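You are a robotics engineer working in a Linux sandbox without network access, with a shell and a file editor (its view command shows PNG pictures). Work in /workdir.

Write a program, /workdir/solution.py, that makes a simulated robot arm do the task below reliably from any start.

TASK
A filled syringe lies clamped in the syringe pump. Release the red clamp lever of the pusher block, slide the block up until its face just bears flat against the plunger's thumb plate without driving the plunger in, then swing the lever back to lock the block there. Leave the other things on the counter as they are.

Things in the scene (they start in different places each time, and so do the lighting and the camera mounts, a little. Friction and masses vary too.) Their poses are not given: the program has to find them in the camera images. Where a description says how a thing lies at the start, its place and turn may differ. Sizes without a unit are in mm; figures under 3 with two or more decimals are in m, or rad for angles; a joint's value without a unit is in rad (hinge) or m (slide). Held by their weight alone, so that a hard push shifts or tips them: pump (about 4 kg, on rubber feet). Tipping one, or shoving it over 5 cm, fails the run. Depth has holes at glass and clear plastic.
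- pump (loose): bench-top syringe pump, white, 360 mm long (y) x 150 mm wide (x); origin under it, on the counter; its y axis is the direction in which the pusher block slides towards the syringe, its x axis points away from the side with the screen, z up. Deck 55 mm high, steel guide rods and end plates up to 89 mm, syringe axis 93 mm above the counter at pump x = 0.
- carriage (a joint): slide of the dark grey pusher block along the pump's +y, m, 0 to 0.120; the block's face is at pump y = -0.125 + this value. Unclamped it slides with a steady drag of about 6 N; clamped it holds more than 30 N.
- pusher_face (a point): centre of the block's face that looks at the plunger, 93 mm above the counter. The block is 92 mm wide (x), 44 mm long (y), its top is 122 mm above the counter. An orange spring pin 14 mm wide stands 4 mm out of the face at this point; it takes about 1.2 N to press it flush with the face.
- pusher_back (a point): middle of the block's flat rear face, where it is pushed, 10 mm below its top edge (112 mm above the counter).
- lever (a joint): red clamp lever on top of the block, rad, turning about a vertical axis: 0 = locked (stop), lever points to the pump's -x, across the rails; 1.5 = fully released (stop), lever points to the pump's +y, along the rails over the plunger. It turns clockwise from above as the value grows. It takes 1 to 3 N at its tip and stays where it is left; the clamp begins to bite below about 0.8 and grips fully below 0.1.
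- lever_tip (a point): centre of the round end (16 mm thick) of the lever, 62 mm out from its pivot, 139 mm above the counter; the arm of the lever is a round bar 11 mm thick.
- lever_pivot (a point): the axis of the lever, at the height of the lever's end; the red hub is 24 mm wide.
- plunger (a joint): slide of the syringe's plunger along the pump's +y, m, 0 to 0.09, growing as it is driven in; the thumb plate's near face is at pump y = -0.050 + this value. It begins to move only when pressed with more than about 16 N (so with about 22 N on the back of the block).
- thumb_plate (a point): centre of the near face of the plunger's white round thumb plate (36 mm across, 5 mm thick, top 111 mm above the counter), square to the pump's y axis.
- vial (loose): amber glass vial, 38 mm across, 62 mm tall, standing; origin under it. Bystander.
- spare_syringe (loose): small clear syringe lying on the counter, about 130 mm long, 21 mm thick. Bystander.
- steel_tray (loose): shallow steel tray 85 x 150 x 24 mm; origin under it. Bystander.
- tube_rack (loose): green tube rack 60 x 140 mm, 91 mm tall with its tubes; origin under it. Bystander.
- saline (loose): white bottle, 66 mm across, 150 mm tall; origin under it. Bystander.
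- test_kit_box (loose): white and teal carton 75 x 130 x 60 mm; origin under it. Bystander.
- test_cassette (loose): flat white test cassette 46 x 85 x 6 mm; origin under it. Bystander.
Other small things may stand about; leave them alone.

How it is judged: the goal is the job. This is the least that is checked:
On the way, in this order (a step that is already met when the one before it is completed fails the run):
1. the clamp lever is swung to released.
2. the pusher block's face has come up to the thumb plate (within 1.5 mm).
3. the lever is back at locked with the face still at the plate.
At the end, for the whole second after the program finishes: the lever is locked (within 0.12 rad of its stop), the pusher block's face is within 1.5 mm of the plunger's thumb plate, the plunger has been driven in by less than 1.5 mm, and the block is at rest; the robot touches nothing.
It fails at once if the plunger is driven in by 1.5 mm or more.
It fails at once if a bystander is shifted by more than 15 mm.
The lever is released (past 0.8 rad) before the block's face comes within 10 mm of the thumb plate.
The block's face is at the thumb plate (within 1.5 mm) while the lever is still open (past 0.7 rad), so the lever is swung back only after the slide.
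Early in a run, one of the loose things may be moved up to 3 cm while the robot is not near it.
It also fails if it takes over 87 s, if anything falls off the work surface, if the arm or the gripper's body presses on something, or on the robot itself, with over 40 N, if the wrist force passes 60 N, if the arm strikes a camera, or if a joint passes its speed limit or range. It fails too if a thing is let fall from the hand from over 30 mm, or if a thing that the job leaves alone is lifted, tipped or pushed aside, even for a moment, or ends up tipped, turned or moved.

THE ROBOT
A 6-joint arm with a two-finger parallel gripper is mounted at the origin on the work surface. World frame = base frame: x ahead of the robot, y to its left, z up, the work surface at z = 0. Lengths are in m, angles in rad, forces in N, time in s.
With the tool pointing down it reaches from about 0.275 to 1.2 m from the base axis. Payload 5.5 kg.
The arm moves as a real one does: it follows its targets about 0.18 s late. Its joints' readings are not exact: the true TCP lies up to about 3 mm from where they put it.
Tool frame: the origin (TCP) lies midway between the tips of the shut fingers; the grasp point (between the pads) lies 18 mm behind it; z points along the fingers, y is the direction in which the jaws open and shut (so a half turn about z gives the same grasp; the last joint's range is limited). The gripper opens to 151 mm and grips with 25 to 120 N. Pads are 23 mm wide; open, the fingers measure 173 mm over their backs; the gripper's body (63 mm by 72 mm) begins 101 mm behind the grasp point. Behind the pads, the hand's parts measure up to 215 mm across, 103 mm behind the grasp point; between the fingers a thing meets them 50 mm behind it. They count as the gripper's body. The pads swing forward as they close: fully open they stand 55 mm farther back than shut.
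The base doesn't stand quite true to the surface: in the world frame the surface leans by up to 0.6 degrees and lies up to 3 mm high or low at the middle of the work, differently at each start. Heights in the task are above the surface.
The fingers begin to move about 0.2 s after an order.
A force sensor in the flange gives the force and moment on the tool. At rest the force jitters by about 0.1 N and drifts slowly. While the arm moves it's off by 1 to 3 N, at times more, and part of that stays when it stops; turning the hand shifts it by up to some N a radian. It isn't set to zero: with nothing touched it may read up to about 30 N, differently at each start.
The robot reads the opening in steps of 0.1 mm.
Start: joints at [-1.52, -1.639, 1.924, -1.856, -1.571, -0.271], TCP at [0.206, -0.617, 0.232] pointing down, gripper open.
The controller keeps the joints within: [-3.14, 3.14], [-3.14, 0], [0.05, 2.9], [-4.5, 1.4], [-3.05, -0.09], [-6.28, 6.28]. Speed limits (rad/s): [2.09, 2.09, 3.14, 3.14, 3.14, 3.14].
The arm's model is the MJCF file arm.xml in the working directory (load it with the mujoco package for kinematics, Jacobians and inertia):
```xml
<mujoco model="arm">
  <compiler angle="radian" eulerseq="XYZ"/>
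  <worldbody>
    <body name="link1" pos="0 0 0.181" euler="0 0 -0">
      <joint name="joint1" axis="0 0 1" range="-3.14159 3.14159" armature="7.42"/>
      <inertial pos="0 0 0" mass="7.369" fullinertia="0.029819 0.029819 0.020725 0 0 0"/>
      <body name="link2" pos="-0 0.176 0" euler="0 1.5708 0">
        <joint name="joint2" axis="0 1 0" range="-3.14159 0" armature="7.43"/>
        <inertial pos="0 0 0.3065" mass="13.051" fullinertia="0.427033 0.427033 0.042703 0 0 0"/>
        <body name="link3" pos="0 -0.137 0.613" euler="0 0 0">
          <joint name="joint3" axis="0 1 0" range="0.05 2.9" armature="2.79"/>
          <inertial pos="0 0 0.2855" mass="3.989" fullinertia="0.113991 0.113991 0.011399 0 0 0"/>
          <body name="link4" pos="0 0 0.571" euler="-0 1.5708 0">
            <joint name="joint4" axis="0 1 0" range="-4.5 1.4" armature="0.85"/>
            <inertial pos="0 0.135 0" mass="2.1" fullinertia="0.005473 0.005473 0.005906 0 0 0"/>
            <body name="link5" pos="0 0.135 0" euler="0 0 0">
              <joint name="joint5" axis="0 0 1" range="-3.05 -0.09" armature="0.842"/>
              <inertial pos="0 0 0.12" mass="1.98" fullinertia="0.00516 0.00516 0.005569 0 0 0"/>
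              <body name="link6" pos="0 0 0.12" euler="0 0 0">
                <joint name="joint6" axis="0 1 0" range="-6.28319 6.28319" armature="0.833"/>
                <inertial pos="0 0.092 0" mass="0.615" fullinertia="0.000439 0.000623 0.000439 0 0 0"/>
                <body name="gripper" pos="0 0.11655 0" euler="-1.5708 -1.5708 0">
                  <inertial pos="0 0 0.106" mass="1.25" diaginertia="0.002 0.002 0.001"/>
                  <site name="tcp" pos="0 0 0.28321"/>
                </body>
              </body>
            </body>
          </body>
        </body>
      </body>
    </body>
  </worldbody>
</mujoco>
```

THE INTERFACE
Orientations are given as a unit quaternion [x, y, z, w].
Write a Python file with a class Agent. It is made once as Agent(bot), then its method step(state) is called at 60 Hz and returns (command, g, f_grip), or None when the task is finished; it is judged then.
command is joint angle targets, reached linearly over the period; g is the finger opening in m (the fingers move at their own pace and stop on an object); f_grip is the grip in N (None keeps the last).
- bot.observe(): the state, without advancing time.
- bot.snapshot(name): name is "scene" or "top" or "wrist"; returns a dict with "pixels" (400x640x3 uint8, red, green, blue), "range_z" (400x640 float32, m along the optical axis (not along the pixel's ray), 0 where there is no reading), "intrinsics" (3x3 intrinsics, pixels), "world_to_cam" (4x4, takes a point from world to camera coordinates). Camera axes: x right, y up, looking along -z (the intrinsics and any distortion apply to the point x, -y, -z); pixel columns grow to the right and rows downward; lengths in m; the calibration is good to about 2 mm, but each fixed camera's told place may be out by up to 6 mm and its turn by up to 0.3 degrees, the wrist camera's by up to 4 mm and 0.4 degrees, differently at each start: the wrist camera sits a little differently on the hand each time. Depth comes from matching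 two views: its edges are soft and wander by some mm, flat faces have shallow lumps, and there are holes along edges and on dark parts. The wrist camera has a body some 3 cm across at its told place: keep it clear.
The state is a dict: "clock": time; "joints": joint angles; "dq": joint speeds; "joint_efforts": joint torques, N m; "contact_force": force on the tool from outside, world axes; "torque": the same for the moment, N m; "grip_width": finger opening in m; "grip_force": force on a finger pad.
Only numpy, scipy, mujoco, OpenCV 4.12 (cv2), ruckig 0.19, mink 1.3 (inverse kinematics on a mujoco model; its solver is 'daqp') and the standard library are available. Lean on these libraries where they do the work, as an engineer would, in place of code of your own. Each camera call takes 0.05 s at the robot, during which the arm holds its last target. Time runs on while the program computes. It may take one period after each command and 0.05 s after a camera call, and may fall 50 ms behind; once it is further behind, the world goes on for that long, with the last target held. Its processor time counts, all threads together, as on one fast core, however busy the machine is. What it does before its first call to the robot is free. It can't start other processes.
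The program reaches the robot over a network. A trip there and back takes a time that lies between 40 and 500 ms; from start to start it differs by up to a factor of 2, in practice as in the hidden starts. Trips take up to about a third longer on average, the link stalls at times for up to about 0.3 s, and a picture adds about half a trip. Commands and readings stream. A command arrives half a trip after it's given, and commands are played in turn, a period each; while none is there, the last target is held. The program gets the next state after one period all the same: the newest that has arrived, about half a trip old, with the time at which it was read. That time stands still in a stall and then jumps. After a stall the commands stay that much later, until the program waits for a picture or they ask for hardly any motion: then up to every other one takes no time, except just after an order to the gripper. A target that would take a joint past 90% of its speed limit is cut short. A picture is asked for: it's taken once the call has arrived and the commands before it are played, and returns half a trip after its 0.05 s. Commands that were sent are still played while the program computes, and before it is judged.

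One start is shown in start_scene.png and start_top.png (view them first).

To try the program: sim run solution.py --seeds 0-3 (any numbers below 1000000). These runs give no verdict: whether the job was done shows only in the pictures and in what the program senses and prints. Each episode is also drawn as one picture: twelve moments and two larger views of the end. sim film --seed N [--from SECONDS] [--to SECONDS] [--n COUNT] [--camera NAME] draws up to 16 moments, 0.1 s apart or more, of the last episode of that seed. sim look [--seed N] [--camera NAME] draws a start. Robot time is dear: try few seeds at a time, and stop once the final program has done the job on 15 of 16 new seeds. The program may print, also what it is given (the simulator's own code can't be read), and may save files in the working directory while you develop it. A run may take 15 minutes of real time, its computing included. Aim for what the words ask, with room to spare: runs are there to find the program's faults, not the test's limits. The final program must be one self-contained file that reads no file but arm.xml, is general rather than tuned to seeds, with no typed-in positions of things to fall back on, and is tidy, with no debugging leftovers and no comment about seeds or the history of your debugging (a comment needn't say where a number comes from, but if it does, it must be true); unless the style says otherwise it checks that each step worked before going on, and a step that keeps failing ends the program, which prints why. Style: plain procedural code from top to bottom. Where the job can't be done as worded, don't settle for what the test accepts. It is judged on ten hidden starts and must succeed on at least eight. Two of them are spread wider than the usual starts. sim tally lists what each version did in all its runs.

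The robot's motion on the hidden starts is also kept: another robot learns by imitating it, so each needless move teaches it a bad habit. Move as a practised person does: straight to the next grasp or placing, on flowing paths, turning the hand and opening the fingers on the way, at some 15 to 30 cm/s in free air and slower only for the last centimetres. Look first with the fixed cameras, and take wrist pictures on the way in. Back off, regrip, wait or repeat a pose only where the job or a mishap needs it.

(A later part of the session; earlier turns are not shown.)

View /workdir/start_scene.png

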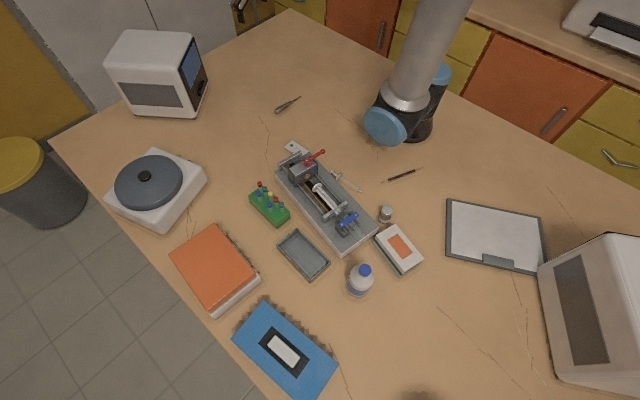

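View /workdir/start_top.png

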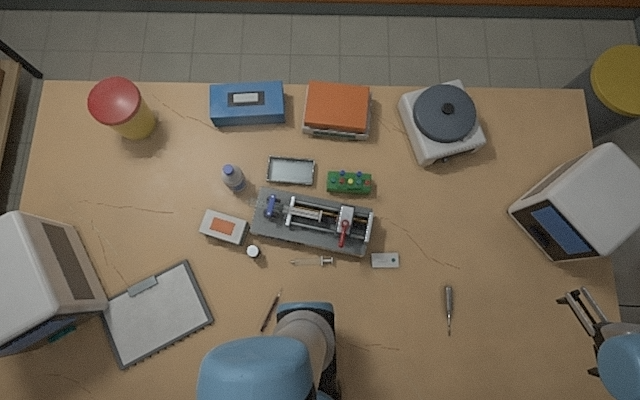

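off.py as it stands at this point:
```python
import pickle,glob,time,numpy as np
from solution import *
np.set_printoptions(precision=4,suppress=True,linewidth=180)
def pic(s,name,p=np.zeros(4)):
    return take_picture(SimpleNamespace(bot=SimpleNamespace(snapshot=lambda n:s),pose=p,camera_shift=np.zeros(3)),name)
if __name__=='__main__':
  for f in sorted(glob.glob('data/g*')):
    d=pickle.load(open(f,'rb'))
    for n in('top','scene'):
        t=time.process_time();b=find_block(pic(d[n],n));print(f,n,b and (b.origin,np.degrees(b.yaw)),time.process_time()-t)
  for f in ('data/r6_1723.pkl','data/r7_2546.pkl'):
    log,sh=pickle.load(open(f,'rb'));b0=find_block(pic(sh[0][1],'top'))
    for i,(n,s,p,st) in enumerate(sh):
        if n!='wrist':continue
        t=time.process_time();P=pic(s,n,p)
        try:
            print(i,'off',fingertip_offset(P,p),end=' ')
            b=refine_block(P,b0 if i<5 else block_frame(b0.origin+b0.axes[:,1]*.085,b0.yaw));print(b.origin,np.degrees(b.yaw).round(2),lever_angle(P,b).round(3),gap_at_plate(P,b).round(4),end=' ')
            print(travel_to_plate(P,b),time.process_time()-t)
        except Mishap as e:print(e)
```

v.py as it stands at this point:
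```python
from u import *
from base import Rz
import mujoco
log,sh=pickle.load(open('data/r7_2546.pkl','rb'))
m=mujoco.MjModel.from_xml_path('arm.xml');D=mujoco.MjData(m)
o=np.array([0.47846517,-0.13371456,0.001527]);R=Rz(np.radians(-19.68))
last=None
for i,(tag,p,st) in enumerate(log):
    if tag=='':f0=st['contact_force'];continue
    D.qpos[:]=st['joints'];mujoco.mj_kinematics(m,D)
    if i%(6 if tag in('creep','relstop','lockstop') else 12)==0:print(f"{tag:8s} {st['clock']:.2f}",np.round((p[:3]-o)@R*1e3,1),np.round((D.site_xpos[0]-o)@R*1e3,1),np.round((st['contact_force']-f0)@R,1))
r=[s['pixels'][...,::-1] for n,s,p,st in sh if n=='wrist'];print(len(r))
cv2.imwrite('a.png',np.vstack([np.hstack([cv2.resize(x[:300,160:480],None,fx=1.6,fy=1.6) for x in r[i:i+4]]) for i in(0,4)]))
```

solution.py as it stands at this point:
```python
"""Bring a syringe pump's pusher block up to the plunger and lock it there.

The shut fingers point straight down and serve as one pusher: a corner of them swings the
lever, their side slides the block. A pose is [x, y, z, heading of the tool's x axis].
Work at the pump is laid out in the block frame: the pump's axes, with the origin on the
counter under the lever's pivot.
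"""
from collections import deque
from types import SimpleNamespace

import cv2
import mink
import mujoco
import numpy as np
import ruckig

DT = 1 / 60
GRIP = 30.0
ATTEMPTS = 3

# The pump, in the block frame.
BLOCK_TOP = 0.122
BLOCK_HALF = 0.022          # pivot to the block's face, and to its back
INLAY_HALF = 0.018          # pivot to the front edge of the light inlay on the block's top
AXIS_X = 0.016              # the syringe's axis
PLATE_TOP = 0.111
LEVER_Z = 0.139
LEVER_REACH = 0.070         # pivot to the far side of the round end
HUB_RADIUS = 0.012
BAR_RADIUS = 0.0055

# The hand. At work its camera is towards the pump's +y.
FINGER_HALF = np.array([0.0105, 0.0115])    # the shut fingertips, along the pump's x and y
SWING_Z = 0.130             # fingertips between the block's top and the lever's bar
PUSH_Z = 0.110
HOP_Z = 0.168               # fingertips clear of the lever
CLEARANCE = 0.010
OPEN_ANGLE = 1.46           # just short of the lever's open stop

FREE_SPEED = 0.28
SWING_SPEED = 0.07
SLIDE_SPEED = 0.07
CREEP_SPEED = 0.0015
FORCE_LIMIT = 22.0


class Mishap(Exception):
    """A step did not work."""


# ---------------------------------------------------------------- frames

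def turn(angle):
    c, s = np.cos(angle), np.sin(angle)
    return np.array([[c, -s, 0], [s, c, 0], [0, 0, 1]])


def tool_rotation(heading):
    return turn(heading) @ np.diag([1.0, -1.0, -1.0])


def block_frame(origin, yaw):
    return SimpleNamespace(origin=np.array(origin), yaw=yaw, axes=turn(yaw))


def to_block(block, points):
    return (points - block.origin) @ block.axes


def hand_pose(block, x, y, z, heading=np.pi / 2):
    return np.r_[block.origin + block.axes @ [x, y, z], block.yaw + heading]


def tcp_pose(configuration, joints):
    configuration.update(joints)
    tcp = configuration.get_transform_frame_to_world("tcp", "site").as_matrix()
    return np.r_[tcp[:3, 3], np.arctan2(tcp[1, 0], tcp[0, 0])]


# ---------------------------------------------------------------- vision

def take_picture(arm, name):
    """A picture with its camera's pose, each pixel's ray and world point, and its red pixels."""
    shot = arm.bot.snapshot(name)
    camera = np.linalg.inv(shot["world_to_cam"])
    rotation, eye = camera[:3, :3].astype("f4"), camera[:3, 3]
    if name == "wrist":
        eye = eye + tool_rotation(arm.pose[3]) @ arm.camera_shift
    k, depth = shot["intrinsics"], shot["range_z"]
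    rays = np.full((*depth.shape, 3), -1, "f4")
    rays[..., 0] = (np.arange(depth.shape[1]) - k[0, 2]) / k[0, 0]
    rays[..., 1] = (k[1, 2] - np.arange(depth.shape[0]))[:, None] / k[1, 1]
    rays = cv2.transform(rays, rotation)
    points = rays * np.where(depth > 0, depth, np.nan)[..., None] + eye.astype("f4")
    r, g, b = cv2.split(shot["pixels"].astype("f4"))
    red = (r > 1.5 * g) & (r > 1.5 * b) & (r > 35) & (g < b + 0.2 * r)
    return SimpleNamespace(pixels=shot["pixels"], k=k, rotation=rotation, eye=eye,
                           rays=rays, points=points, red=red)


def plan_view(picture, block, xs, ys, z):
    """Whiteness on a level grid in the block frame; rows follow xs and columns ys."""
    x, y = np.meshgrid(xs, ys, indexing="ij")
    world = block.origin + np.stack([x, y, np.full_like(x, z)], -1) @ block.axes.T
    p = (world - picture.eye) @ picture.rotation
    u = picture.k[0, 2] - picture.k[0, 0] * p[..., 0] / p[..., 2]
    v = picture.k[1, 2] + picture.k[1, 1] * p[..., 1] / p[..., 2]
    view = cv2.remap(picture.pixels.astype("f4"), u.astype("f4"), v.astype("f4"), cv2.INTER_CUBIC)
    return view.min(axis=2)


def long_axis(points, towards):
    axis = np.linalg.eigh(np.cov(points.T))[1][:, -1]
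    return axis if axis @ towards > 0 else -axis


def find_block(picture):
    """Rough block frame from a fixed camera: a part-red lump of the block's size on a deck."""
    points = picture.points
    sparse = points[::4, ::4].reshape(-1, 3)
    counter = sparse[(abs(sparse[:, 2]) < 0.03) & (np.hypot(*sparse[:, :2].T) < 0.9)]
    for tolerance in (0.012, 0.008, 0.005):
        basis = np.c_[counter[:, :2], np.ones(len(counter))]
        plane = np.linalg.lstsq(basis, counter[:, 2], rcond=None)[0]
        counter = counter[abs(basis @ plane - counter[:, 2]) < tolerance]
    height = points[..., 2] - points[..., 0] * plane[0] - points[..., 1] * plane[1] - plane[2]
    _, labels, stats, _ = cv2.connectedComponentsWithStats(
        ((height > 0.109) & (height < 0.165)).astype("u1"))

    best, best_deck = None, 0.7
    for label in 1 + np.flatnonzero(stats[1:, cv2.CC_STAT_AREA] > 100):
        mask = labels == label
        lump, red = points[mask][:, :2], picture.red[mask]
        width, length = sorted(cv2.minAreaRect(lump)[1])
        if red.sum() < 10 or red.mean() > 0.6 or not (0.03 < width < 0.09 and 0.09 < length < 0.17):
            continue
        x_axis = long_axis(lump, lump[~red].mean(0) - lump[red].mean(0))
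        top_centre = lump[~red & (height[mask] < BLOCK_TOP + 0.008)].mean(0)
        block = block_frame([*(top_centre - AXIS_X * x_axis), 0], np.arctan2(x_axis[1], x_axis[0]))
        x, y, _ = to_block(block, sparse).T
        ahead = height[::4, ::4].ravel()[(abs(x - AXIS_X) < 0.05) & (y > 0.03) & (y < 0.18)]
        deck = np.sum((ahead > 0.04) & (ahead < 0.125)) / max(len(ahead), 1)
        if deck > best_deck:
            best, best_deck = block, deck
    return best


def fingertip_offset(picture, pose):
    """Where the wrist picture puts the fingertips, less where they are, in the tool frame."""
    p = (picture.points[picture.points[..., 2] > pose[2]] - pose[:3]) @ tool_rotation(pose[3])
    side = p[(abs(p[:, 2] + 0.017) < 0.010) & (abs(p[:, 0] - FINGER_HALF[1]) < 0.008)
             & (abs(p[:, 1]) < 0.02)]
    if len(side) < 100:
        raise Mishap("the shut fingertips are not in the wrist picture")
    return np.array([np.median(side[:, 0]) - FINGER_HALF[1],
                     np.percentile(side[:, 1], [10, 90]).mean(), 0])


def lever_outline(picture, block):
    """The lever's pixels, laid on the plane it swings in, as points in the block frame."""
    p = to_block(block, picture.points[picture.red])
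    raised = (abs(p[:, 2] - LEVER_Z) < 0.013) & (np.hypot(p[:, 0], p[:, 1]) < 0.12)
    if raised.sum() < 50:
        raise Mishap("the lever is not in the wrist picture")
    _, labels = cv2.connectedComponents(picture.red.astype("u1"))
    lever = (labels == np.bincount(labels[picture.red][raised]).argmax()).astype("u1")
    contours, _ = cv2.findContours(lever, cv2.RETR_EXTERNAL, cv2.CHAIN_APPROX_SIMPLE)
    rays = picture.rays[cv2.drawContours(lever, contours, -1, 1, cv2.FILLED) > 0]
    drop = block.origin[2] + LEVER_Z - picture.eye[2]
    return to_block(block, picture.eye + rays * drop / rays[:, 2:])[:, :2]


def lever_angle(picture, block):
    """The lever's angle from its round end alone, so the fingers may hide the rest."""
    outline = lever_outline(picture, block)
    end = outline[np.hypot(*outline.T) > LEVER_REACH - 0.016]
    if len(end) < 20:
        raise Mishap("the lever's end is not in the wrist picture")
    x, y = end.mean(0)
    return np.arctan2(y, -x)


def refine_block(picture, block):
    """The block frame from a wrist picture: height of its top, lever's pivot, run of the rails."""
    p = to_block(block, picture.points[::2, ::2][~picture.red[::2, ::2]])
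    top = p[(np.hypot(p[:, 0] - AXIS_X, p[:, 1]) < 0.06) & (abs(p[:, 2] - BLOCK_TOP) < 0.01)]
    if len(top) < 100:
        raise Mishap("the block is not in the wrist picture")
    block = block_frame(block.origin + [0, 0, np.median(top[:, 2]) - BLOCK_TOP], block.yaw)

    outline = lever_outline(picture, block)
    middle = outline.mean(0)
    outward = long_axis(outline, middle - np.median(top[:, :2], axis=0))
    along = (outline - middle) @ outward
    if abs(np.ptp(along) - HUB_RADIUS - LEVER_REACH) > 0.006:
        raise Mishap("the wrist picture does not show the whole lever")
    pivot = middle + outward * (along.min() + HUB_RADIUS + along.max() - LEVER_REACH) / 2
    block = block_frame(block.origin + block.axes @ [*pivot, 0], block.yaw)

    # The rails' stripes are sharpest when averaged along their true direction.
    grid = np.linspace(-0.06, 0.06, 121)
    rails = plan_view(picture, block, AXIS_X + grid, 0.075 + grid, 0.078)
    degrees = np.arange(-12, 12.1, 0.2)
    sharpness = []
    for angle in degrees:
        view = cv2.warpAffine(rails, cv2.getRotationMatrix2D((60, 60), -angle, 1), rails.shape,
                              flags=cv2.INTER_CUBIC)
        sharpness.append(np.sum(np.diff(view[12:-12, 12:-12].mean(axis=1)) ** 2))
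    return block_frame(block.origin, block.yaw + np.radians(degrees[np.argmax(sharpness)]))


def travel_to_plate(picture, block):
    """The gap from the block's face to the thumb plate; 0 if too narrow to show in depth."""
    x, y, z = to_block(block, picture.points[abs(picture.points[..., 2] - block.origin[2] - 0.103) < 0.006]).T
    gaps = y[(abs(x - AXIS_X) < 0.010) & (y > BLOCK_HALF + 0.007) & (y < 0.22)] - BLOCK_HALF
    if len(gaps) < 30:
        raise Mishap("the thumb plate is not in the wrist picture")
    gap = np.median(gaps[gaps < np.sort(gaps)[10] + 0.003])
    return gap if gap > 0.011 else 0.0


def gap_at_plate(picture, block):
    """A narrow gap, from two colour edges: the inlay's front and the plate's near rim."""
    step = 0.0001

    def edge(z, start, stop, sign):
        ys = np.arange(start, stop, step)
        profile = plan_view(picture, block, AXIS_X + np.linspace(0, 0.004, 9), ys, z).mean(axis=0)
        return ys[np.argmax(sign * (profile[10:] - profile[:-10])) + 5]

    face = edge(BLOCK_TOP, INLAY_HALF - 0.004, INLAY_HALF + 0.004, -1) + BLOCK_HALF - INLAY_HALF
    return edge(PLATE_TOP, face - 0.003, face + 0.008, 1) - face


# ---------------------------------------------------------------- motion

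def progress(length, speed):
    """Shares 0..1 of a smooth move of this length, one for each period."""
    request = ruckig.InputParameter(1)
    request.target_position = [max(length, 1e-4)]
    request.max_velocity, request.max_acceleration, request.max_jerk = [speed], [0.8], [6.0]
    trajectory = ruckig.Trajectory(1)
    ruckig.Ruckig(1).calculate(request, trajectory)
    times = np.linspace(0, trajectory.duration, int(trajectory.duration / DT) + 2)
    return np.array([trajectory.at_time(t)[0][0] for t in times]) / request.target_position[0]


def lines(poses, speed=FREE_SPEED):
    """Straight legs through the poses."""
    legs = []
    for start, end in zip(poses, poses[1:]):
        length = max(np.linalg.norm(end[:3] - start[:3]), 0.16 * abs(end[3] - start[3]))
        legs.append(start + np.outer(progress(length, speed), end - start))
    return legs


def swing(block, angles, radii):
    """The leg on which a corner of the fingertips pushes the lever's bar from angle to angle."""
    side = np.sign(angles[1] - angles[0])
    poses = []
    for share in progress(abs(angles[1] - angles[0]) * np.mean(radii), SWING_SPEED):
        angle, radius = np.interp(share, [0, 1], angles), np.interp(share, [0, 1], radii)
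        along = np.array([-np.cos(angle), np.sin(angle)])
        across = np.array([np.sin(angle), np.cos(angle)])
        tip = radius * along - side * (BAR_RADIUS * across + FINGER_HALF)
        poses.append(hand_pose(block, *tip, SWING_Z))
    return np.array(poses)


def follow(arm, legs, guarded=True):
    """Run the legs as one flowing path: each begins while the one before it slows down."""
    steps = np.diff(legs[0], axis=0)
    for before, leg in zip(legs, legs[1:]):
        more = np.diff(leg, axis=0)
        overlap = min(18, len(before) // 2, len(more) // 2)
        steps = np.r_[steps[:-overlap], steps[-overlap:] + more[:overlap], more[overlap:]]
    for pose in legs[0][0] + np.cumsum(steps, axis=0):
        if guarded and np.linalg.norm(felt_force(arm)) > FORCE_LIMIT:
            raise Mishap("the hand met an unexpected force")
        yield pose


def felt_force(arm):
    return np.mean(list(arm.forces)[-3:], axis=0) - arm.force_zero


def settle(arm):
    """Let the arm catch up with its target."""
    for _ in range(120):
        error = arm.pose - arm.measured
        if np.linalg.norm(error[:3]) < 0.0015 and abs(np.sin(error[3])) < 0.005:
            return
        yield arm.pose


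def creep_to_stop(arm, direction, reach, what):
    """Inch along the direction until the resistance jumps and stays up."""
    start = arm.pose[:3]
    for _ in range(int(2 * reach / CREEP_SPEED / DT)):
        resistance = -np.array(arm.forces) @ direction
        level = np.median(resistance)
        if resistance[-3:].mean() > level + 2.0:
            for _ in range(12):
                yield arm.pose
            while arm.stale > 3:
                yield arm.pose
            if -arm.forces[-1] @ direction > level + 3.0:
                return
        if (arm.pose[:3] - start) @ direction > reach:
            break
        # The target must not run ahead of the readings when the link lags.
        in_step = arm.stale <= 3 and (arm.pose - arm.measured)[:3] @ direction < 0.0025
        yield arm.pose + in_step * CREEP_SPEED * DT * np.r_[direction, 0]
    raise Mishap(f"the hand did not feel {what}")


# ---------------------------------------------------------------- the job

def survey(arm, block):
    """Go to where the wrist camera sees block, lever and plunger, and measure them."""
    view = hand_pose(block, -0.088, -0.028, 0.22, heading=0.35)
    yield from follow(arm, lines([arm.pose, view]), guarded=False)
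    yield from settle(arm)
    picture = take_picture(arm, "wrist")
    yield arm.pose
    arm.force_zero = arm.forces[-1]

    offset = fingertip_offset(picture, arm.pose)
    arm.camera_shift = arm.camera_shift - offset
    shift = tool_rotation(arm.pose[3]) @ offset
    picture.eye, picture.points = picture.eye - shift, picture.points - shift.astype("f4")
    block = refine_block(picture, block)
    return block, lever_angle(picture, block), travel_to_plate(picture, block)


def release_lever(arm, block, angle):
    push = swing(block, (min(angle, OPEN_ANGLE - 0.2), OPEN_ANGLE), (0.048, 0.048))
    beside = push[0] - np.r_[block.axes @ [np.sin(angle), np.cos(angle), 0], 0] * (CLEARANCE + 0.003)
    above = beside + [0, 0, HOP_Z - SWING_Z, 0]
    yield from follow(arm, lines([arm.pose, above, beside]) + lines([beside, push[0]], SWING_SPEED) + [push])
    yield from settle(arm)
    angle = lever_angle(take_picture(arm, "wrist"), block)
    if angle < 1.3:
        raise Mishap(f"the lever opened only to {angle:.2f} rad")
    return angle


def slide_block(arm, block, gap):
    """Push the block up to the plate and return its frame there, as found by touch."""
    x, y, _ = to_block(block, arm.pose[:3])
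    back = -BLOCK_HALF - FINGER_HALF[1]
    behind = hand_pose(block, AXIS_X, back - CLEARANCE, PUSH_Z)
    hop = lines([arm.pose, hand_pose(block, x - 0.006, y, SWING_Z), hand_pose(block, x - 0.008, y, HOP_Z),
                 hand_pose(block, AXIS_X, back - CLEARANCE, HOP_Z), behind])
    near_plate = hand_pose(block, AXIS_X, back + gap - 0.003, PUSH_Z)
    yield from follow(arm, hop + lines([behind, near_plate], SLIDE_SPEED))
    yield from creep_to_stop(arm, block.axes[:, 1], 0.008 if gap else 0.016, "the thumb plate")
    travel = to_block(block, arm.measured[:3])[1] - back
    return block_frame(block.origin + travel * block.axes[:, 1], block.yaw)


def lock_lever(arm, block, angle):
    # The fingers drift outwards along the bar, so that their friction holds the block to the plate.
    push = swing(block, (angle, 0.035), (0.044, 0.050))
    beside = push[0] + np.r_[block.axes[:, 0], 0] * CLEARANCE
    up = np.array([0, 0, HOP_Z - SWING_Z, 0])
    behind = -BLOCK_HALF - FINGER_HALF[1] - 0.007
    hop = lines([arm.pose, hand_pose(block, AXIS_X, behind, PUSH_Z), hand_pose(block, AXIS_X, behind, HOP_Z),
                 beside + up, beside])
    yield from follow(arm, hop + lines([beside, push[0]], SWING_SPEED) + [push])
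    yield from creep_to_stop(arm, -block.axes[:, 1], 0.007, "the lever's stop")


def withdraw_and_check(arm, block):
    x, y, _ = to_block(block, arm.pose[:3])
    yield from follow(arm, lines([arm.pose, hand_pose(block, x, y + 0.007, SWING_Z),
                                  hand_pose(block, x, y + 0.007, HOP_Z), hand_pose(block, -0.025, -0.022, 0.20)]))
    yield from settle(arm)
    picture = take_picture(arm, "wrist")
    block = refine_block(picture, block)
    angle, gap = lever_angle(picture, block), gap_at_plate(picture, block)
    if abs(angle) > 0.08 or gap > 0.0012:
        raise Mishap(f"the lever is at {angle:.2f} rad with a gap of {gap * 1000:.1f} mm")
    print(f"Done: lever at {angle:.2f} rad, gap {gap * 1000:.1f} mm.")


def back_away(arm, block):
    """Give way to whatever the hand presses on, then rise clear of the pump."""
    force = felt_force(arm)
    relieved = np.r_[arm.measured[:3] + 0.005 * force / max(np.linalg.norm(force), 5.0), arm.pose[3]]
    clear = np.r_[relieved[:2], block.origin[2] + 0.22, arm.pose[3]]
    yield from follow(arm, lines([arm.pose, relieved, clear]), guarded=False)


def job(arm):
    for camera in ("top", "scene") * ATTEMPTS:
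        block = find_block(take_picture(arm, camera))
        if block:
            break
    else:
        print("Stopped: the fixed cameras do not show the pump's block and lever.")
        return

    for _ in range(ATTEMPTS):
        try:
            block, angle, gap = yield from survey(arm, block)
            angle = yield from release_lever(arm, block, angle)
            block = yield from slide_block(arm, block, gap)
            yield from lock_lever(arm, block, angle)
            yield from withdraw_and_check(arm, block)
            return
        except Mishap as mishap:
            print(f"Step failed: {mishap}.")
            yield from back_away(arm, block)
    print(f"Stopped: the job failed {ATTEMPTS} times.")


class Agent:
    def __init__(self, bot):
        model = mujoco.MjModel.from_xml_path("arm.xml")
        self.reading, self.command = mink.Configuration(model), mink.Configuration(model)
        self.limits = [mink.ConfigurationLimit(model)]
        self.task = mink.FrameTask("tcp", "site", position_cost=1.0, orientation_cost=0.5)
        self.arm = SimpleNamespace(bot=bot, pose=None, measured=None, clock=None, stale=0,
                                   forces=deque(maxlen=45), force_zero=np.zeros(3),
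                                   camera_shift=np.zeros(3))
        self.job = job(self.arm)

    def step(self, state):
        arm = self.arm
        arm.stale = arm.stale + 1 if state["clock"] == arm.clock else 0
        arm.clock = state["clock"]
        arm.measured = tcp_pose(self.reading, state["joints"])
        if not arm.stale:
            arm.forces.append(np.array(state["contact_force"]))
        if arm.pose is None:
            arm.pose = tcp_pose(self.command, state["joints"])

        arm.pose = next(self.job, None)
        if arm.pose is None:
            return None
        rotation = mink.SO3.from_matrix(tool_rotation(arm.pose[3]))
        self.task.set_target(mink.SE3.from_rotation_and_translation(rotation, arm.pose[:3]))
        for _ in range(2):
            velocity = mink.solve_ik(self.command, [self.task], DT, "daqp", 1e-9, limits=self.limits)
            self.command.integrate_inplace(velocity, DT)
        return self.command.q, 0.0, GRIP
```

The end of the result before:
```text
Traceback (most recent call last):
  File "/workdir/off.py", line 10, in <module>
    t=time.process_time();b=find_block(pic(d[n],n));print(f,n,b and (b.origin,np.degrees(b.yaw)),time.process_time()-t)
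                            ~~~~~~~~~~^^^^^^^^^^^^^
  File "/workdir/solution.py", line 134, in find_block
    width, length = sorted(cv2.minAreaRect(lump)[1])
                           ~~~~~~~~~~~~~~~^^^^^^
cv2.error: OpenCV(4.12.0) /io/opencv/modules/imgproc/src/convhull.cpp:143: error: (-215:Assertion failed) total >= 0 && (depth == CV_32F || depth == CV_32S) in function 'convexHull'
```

```bash
cd /workdir; sed -i 's/cv2.minAreaRect(lump)/cv2.minAreaRect(lump.astype("f4"))/' solution.py; python -c "
import pickle;d=pickle.load(open('data/g0_911.pkl','rb'));print(d['top']['range_z'].dtype)"; OMP_NUM_THREADS=1 OPENBLAS_NUM_THREADS=1 python off.py
```

```text
float32
data/g0_911.pkl top (array([ 0.5911, -0.0907,  0.    ]), np.float64(5.742177358919355)) 0.03403530599999999
data/g0_911.pkl scene (array([ 0.5969, -0.0825,  0.    ]), np.float64(4.885556040053964)) 0.029848541999999978
data/g1_905.pkl top (array([ 0.487 , -0.1266,  0.    ]), np.float64(-22.780319301769048)) 0.03253168499999998
data/g1_905.pkl scene (array([ 0.4846, -0.1261,  0.    ]), np.float64(-16.64568305647839)) 0.03508561100000002
data/g2_909.pkl top (array([ 0.5245, -0.0187,  0.    ]), np.float64(-16.092656144845446)) 0.02777731099999997
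data/g2_909.pkl scene (array([ 0.5255, -0.0117,  0.    ]), np.float64(-15.884033332737117)) 0.030020618
data/g3_910.pkl top (array([0.5543, 0.0922, 0.    ]), np.float64(0.7771207199491684)) 0.024087525
data/g3_910.pkl scene (array([0.5698, 0.0871, 0.    ]), np.float64(1.9842348140495907)) 0.029611967000000017
data/g4_1391.pkl top (array([0.4909, 0.038 , 0.    ]), np.float64(-17.128986167903417)) 0.025042710999999995
data/g4_1391.pkl scene (array([0.4906, 0.0385, 0.    ]), np.float64(-13.064375212616282)) 0.025041456000000073
data/g5_1393.pkl top (array([ 0.4861, -0.0787,  0.    ]), np.float64(-10.929704623779562)) 0.02245346299999995
data/g5_1393.pkl scene (array([ 0.4918, -0.0799,  0.    ]), np.float64(-5.672597818289429)) 0.022246171000000037
1 off [-0.0016  0.0018  0.    ] [ 0.4779 -0.132   0.0019] -19.58 0.004 0.0007 0.08841146024903834 0.05982956099999992
2 off [-0.0016  0.0016  0.    ] [ 0.4808 -0.1346  0.0016] -19.38 -0.003 -0.0005 0.08832555472745744 0.04608169300000009
4 off [-0.0019  0.0022  0.    ] the block is not in the wrist picture
5 off [-0.0017  0.0016  0.    ] the block is not in the wrist picture
1 off [-0.0024  0.0027  0.    ] [ 0.4784 -0.1337  0.0015] -19.58 0.0 -0.0005 0.0882346758675712 0.04351284600000005
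2 off [-0.0017  0.0017  0.    ] [ 0.4817 -0.134   0.0019] -19.38 -0.004 0.0022 the thumb plate is not in the wrist picture
3 off [-0.0012  0.0057  0.    ] the wrist picture does not show the whole lever
4 off [-0.0015  0.0017  0.    ] [ 0.4817 -0.1336  0.0022] -19.58 1.497 0.0044 the thumb plate is not in the wrist picture
5 off [0.0019 0.0036 0.    ] [ 0.5064 -0.0653  0.0026] -19.38 1.496 0.0008 0.016337130428845742 0.04469813300000003
6 off [0.001  0.0041 0.    ] [ 0.5112 -0.0515  0.0027] -19.38 1.497 0.0041 0.0 0.05393774099999993
7 off [-0.0015  0.0018  0.    ] [ 0.5111 -0.0516  0.0027] -19.38 1.497 0.0043 0.0 0.04665624199999985
8 off [0.0019 0.0007 0.    ] [ 0.5102 -0.0525  0.0021] -19.38 -0.003 0.0007 0.0 0.04330144199999997
```

```bash
cd /workdir; cat > v.py <<'E'
from off import *
log,sh=pickle.load(open('data/r7_2546.pkl','rb'));b0=find_block(pic(sh[0][1],'top'));ims=[]
for i in (5,6,7,8):
    n,s,p,st=sh[i];P=pic(s,n,p);b=refine_block(P,block_frame(b0.origin+b0.axes[:,1]*.085,b0.yaw))
    ys=np.arange(.012,.04,.0005)
    for z in(.122,.111):print(i,z,plan_view(P,b,AXIS_X+np.linspace(0,.004,9),ys,z).mean(0).astype(int))
    v=plan_view(P,b,np.arange(-.01,.045,.0001),np.arange(.0,.05,.0001),.111);v=np.clip(v*1.3,0,255).astype('u1');v[:30,220]=255;v[:30,270]=255;ims.append(v)
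cv2.imwrite('a.png',np.hstack(ims))
E
python v.py
```

View /workdir/a.png

```text
5 0.122 [154 155 157 157 156 156 155 153 155 166 170 169 163 137  74  71  78  83  80  74  71  69  69  70  64  59  65  73  66  57  55  54  53  53  51  52  54  42  20  22  25  28  27  27
  31  34  33  36  35  30  33  60  90 103 102 101]
5 0.111 [159 159 158 156 156 166 172 170 167 154  96  68  79  86  87  81  77  74  71  68  69  63  58  62  68  63  54  51  50  50  50  48  46  49  44  26  14  20  21  24  23  23  27  30
  28  31  31  26  28  50  83 102 104 103 103 104]
6 0.122 [154 157 157 156 156 156 151 153 163 170 168 161 136  86  67  79  84  82  78  75  73  81  85  75  61  54  61  65  65  67  72  79  86  94  90  84  79  72  69  72  73  75  79  82
  84  88  90  90  89  86  85  86  86  88  90  93]
6 0.111 [160 160 155 156 166 173 172 168 147 104  68  79  85  87  84  80  78  75  82  83  73  60  54  62  67  67  69  74  79  85  92  92  84  75  68  59  59  62  63  65  69  70  72  77
  80  80  80  78  76  77  77  78  81  84  86  84]
7 0.122 [154 156 155 153 153 151 146 148 158 163 157 147 123  76  75  84  86  80  74  74  79  91  85  69  59  60  64  66  67  70  77  87 100  98  84  73  73  75  75  78  80  83  85  88
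  91  90  90  89  88  88  89  90  93  95  96  95]
7 0.111 [157 156 153 149 153 164 167 161 150 127  80  75  85  88  85  78  76  78  87  91  78  62  61  64  67  68  69  73  79  88  96  94  81  67  61  66  66  68  71  72  73  75  79  80
  80  79  78  77  78  78  79  82  84  85  84  85]
8 0.122 [161 161 161 161 159 155 151 149 157 166 168 155 128  86  63  73  75  76  74  75  77  78  79  82  93 111 123 128 127 129 134 140 143 142 135 124 102  81  69  66  70  71  74  79
  84  88  91  94  96  96  98 100 101 102 102 102]
8 0.111 [160 157 153 150 151 161 168 166 152 120  82  64  73  76  76  74  75  78  80  81  82  92 107 121 129 127 128 132 138 143 143 140 130 117  95  73  61  58  63  65  69  73  78  83
  84  88  90  90  92  94  95  95  96  96  96  96]
```

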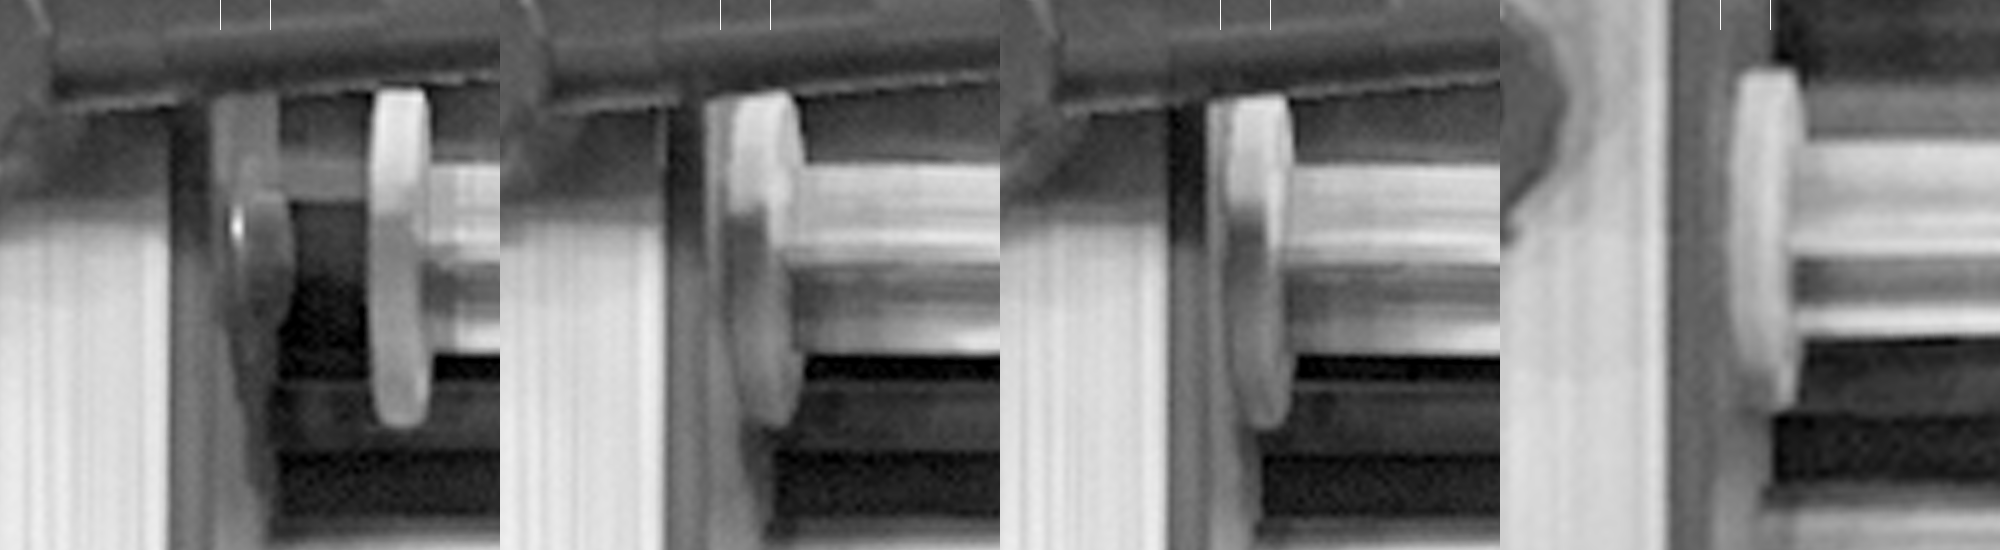

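```bash
cd /workdir; python - <<'E'
s=open('solution.py').read()
a=s.index('def plan_view');b=s.index('def long_axis')
s=s[:a]+'''def whiteness(picture, block, xs, zs, ys):
    """The picture sampled on a grid in the block frame: a row for each (x, z), a column for each y."""
    grid = np.stack(np.broadcast_arrays(xs[:, None], ys, np.reshape(zs, (-1, 1))), -1)
    p = (block.origin + grid @ block.axes.T - picture.eye) @ picture.rotation
    u = picture.k[0, 2] - picture.k[0, 0] * p[..., 0] / p[..., 2]
    v = picture.k[1, 2] + picture.k[1, 1] * p[..., 1] / p[..., 2]
    view = cv2.remap(picture.pixels.astype("f4"), u.astype("f4"), v.astype("f4"), cv2.INTER_CUBIC)
    return view.min(axis=2)


'''+s[b:]
s=s.replace("plan_view(picture, block, AXIS_X + grid, 0.075 + grid, 0.078)","whiteness(picture, block, AXIS_X + grid, RAIL_Z, 0.075 + grid)")
a=s.index('def gap_at_plate');b=s.index('# ---------------------------------------------------------------- motion')
s=s[:a]+'''def gap_at_plate(picture, block):
    """A narrow gap, from two colour edges: the inlay's front and the plate's near rim."""
    ys = INLAY_HALF + np.arange(-0.004, 0.004, 0.0001)
    inlay = whiteness(picture, block, AXIS_X + np.linspace(0, 0.03, 30), BLOCK_TOP, ys)
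    face = rising_edge(-inlay, ys) + BLOCK_HALF - INLAY_HALF
    ys = face + np.arange(-0.002, 0.008, 0.0001)
    arc = np.linspace(-1.15, 1.15, 40)
    rim = whiteness(picture, block, AXIS_X + PLATE_RADIUS * np.sin(arc),
                    AXIS_Z + PLATE_RADIUS * np.cos(arc), ys)
    return rising_edge(rim, ys) - face


'''+s[b:]
s=s.replace('''def long_axis''','''def rising_edge(view, ys):
    profile = view.mean(axis=0)
    return ys[np.argmax(profile[10:] - profile[:-10]) + 5]


def long_axis''')
s=s.replace("PLATE_TOP = 0.111\n","AXIS_Z = 0.093\nPLATE_RADIUS = 0.018\nRAIL_Z = 0.078\n").replace("INLAY_HALF = 0.018 ","INLAY_HALF = 0.0175")
open('solution.py','w').write(s)
E
cat > hook.txt <<'E'

# ---- development harness
import pickle as _pk, os as _os
_L={'log':[],'shots':[],'ev':[]};_tag=['']
def _wrap(name):
    f=globals()[name]
    def g(arm,*a,**k):
        old=_tag[0];_tag[0]=name if name!='creep_to_stop' else old+'_creep'
        t=arm.clock;i=len(_L['log'])
        r=yield from f(arm,*a,**k)
        _L['ev'].append((_tag[0],i,len(_L['log']),a,r));_tag[0]=old
        return r
    globals()[name]=g
for _n in 'survey release_lever slide_block lock_lever withdraw_and_check creep_to_stop back_away'.split():_wrap(_n)
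_A=Agent
class Agent(_A):
    def __init__(s,bot):
        def snap(n):
            x=bot.snapshot(n);_L['shots'].append((n,x,s.arm.pose,s.arm.camera_shift));return x
        _A.__init__(s,SimpleNamespace(snapshot=snap))
    def step(s,st):
        r=_A.step(s,st);a=s.arm
        if r is not None:_L['log'].append((_tag[0],a.pose,a.measured,st['clock'],st['contact_force']-a.force_zero));return r
        _L['shift']=a.camera_shift
        fn=f'/workdir/data/h{len(_os.listdir("/workdir/data")):03d}_{_os.getpid()}.pkl';_pk.dump(_L,open(fn,'wb'));print(fn)
E
cat > an.py <<'E'
from off import *
import sys
for f in sys.argv[1:]:
    L=pickle.load(open(f,'rb'));log=L['log'];print(f,'shift',L['shift']*1e3)
    C=np.array([x[1][:3] for x in log]);M=np.array([x[2][:3] for x in log]);F=np.array([x[4] for x in log]);T=np.array([x[3] for x in log])
    for tag,i,j,a,r in L['ev']:
        if tag=='survey':b,ang,gap=r;print('  survey',b.origin,'yaw %.1f ang %.3f gap %.1f t %.1f'%(np.degrees(b.yaw),ang,gap*1e3,T[j-1]));continue
        k=min(j+20,len(log)) if 'creep' in tag else j
        i0=i+25 if tag in('lock_lever',) else i
        G=F[i0:k]@b.axes;s=''
        if tag=='release_lever':s='ang %.3f'%r
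        if tag=='slide_block':s='travel-gap %.2f'%((to_block(b,r.origin)[1]-gap)*1e3);b2=r
        if tag=='slide_block_creep':s='drag %.1f'%np.median(G[:len(G)//2,1])
        if tag=='lock_lever_creep':s='stop y %.2f level %.1f'%(to_block(b2,M[j-12])[1]*1e3,np.median(G[:len(G)//2,1]))
        print('  %-20s %.1fs'%(tag,T[j-1]-T[i]),'min',G.min(0).round(1),'max',G.max(0).round(1),s)
E
cat > go.sh <<'E'
cd /workdir; ls data > /tmp/before; cat ${2:-solution.py} hook.txt > dev.py; sim run dev.py --seeds $1; python an.py $(ls data | grep -vxFf /tmp/before | sed 's,^,data/,')
E
python off.py | tail -8; bash go.sh 0-3
```

```text
1 off [-0.0024  0.0027  0.    ] [ 0.4784 -0.1337  0.0015] -19.58 0.0 -0.0012 0.0882346758675712 0.06989365199999997
2 off [-0.0017  0.0017  0.    ] [ 0.4817 -0.134   0.0019] -19.38 -0.004 -0.0015 the thumb plate is not in the wrist picture
3 off [-0.0012  0.0057  0.    ] the wrist picture does not show the whole lever
4 off [-0.0015  0.0017  0.    ] [ 0.4817 -0.1336  0.0022] -19.58 1.497 -0.0015 the thumb plate is not in the wrist picture
5 off [0.0019 0.0036 0.    ] [ 0.5064 -0.0653  0.0026] -19.38 1.496 0.0003 0.016337130428845742 0.05891062600000008
6 off [0.001  0.0041 0.    ] [ 0.5112 -0.0515  0.0027] -19.38 1.497 0.0035 0.0 0.061461732999999796
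7 off [-0.0015  0.0018  0.    ] [ 0.5111 -0.0516  0.0027] -19.38 1.497 0.0037 0.0 0.05783206200000013
8 off [0.0019 0.0007 0.    ] [ 0.5102 -0.0525  0.0021] -19.38 -0.003 0.0002 0.0 0.06529330999999994
seed 0: ran (17.95 s)
  peaks (forces smoothed over 0.04 s; joint_speed as a share of its limit): {'wrist_N': 12.86, 'joint_speed': 0.55}
  printed:
    Done: lever at -0.01 rad, gap 0.1 mm.
    /workdir/data/h009_3485.pkl
seed 1: ran (19.22 s)
  peaks (forces smoothed over 0.04 s; joint_speed as a share of its limit): {'wrist_N': 13.03, 'joint_speed': 0.54}
  printed:
    Done: lever at -0.00 rad, gap 0.2 mm.
    /workdir/data/h011_3486.pkl
seed 2: ran (19.34 s)
  peaks (forces smoothed over 0.04 s; joint_speed as a share of its limit): {'wrist_N': 13.56, 'joint_speed': 0.54}
  printed:
    Done: lever at 0.01 rad, gap -0.3 mm.
    /workdir/data/h010_3487.pkl
seed 3: ran (18.21 s)
  peaks (forces smoothed over 0.04 s; joint_speed as a share of its limit): {'wrist_N': 12.13, 'joint_speed': 0.52}
  printed:
    Done: lever at 0.00 rad, gap 0.1 mm.
    /workdir/data/h008_3489.pkl
seed 0 drawn, picture: /workdir/pics/film_12_0.png
seed 1 drawn, picture: /workdir/pics/film_12_1.png
seed 2 drawn, picture: /workdir/pics/film_12_2.png
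seed 3 drawn, picture: /workdir/pics/film_12_3.png
4 run
data/h008_3489.pkl shift [-0.6696 -2.0323  0.    ]
  survey [ 0.5852 -0.0914  0.    ] yaw 2.9 ang 0.004 gap 91.3 t 2.9
  release_lever        2.9s min [-4.  -4.  -0.6] max [0.9 0.9 2.4] ang 1.385
  slide_block_creep    1.6s min [ -2.4 -12.6  -0.1] max [-0.3 -0.1  5.9] drag -7.9
  slide_block          4.7s min [ -3.1 -12.2  -1.4] max [0.8 0.9 6.5] travel-gap -2.60
  lock_lever_creep     1.8s min [-0.1 -1.1 -0.8] max [4.4 8.2 2.3] stop y 17.61 level 3.6
  lock_lever           4.7s min [-1.6 -2.8 -2. ] max [4.4 7.7 2.3] 
  withdraw_and_check   1.4s min [-1.9 -1.9 -1.7] max [1.4 8.2 2.2] 
data/h009_3485.pkl shift [ 2.231  -2.4038  0.    ]
  survey [ 0.4803 -0.1305  0.0016] yaw -19.6 ang 0.003 gap 88.3 t 2.8
  release_lever        2.9s min [-1.4 -9.7 -0.9] max [3.5 0.2 2.1] ang 1.402
  slide_block_creep    1.7s min [  2.  -18.2  -0. ] max [ 3.3 -5.4  6.2] drag -13.0
  slide_block          4.8s min [  0.1 -17.6  -1.2] max [ 3.6 -4.   6.6] travel-gap -2.08
  lock_lever_creep     1.5s min [ 2.2 -6.7 -0.5] max [7.1 3.2 1.8] stop y 17.94 level -1.0
  lock_lever           4.4s min [ 1.5 -8.3 -2.1] max [7.1 3.2 2.1] 
  withdraw_and_check   1.3s min [ 1.6 -6.9 -1.4] max [4.5 3.2 1.8] 
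data/h010_3487.pkl shift [ 2.2041 -3.5526  0.    ]
  survey [ 0.5194 -0.0218  0.0002] yaw -16.7 ang 0.007 gap 86.8 t 3.2
  release_lever        3.0s min [-6.5 -3.2 -1.5] max [0.5 1.  1.4] ang 1.381
  slide_block_creep    2.4s min [ -3.2 -12.8  -0.6] max [-0.6  0.   6.5] drag -7.4
  slide_block          5.5s min [ -5.  -12.3  -2.1] max [-1.   1.5  6.4] travel-gap -0.97
  lock_lever_creep     1.6s min [-2.4 -0.6 -0.8] max [1.9 9.3 1.3] stop y 17.82 level 4.3
  lock_lever           4.4s min [-2.5 -2.1 -2.3] max [2.7 9.  1.4] 
  withdraw_and_check   1.5s min [-3.  -1.3 -2.4] max [0.3 9.3 1. ] 
data/h011_3486.pkl shift [1.6362 0.9863 0.    ]
  survey [ 0.5581  0.0847 -0.0001] yaw 1.0 ang 0.003 gap 63.7 t 3.5
  release_lever        2.9s min [-8.4 -2.1 -0.9] max [0.1 1.7 2.7] ang 1.398
  slide_block_creep    2.5s min [ -5.6 -11.8   0.3] max [-3.6  1.2  6.5] drag -6.0
  slide_block          5.3s min [ -6.7 -11.2  -0.9] max [-3.   2.8  6.7] travel-gap -0.95
  lock_lever_creep     1.5s min [-4.5  0.4  0.3] max [-0.1  9.7  1.7] stop y 18.03 level 4.8
  lock_lever           4.3s min [-5.4 -1.6 -1. ] max [0.  9.3 2.4] 
  withdraw_and_check   1.4s min [-5.3  0.1 -1.5] max [-2.4  9.7  1.7]
```

```bash
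cd /workdir; cat > v.py <<'E'
from off import *
import sys
ims=[]
for f in sorted(glob.glob('data/h*')):
    L=pickle.load(open(f,'rb'));sh=L['shots'];b=L['ev'][0][4][0];print(f)
    for n,s,p,c in sh[1:]:
        T=np.eye(4);T[:3,:3]=tool_rotation(p[3]);T[:3,3]=p[:3]
        M=np.linalg.inv(T)@np.linalg.inv(s['world_to_cam']);P=pic(s,n,p)
        try:o=fingertip_offset(P,p)
        except Mishap:o=np.zeros(3)
        e=M[:3,3]-[0.0852,0.0191,-0.2232]
        print('  lag',e*1e3,'off',(o-e)[:2]*1e3)
    n,s,p,c=sh[1];P=pic(s,n,p);q=(P.points[P.points[...,2]>p[2]]-p[:3])@tool_rotation(p[3])*1e3
    side=q[(abs(q[:,2]+17)<10)&(abs(q[:,0]-11.5)<8)&(abs(q[:,1])<20)];print('  ',np.percentile(side[:,1],[1,5,10,50,90,95,99]))
    ims.append(np.vstack([x[1]['pixels'][:300,:,::-1] for x in sh[1:4]]))
cv2.imwrite('a.png',cv2.resize(np.hstack(ims),None,fx=.78,fy=.78))
E
python v.py
```

View /workdir/a.png

View /workdir/pics/film_12_3.png

```text
data/h008_3489.pkl
  lag [-0.6563  0.5439 -0.0094] off [1.3259 1.4883]
  lag [-0.2923 -0.8601  0.1292] off [1.09   7.0821]
  lag [ 0.6255 -0.1732  0.4571] off [1.3007 1.5453]
   [-10.9077  -7.5149  -6.1094   1.8502  10.174   10.9859  11.4935]
data/h009_3485.pkl
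  lag [-0.2827  0.845  -0.0221] off [-1.9483  1.5587]
  lag [-0.2585 -0.7687  0.1588] off [-1.3831  6.9113]
  lag [ 0.4857 -0.1178  0.337 ] off [-1.5082  1.8335]
   [-9.0138 -6.8368 -5.6085  1.8201 10.416  11.5985 12.6264]
data/h010_3487.pkl
  lag [-0.342   0.7451 -0.0023] off [-1.8621  2.8075]
  lag [-0.2389 -0.7886  0.1982] off [-1.5693  7.1376]
  lag [ 0.6526 -0.1701  0.4443] off [-1.9257  2.6002]
   [-8.4774 -6.195  -4.6543  3.7012 11.7595 12.814  13.5854]
data/h011_3486.pkl
  lag [-0.4538  0.5371 -0.011 ] off [-1.1824 -1.5234]
  lag [-0.2434 -0.7343  0.2216] off [-0.7975  3.7938]
  lag [ 0.5344 -0.1345  0.3691] off [-0.8919 -1.2878]
   [-13.3457 -10.5899  -9.2624  -1.6985   7.2897   8.0774   9.4865]
```

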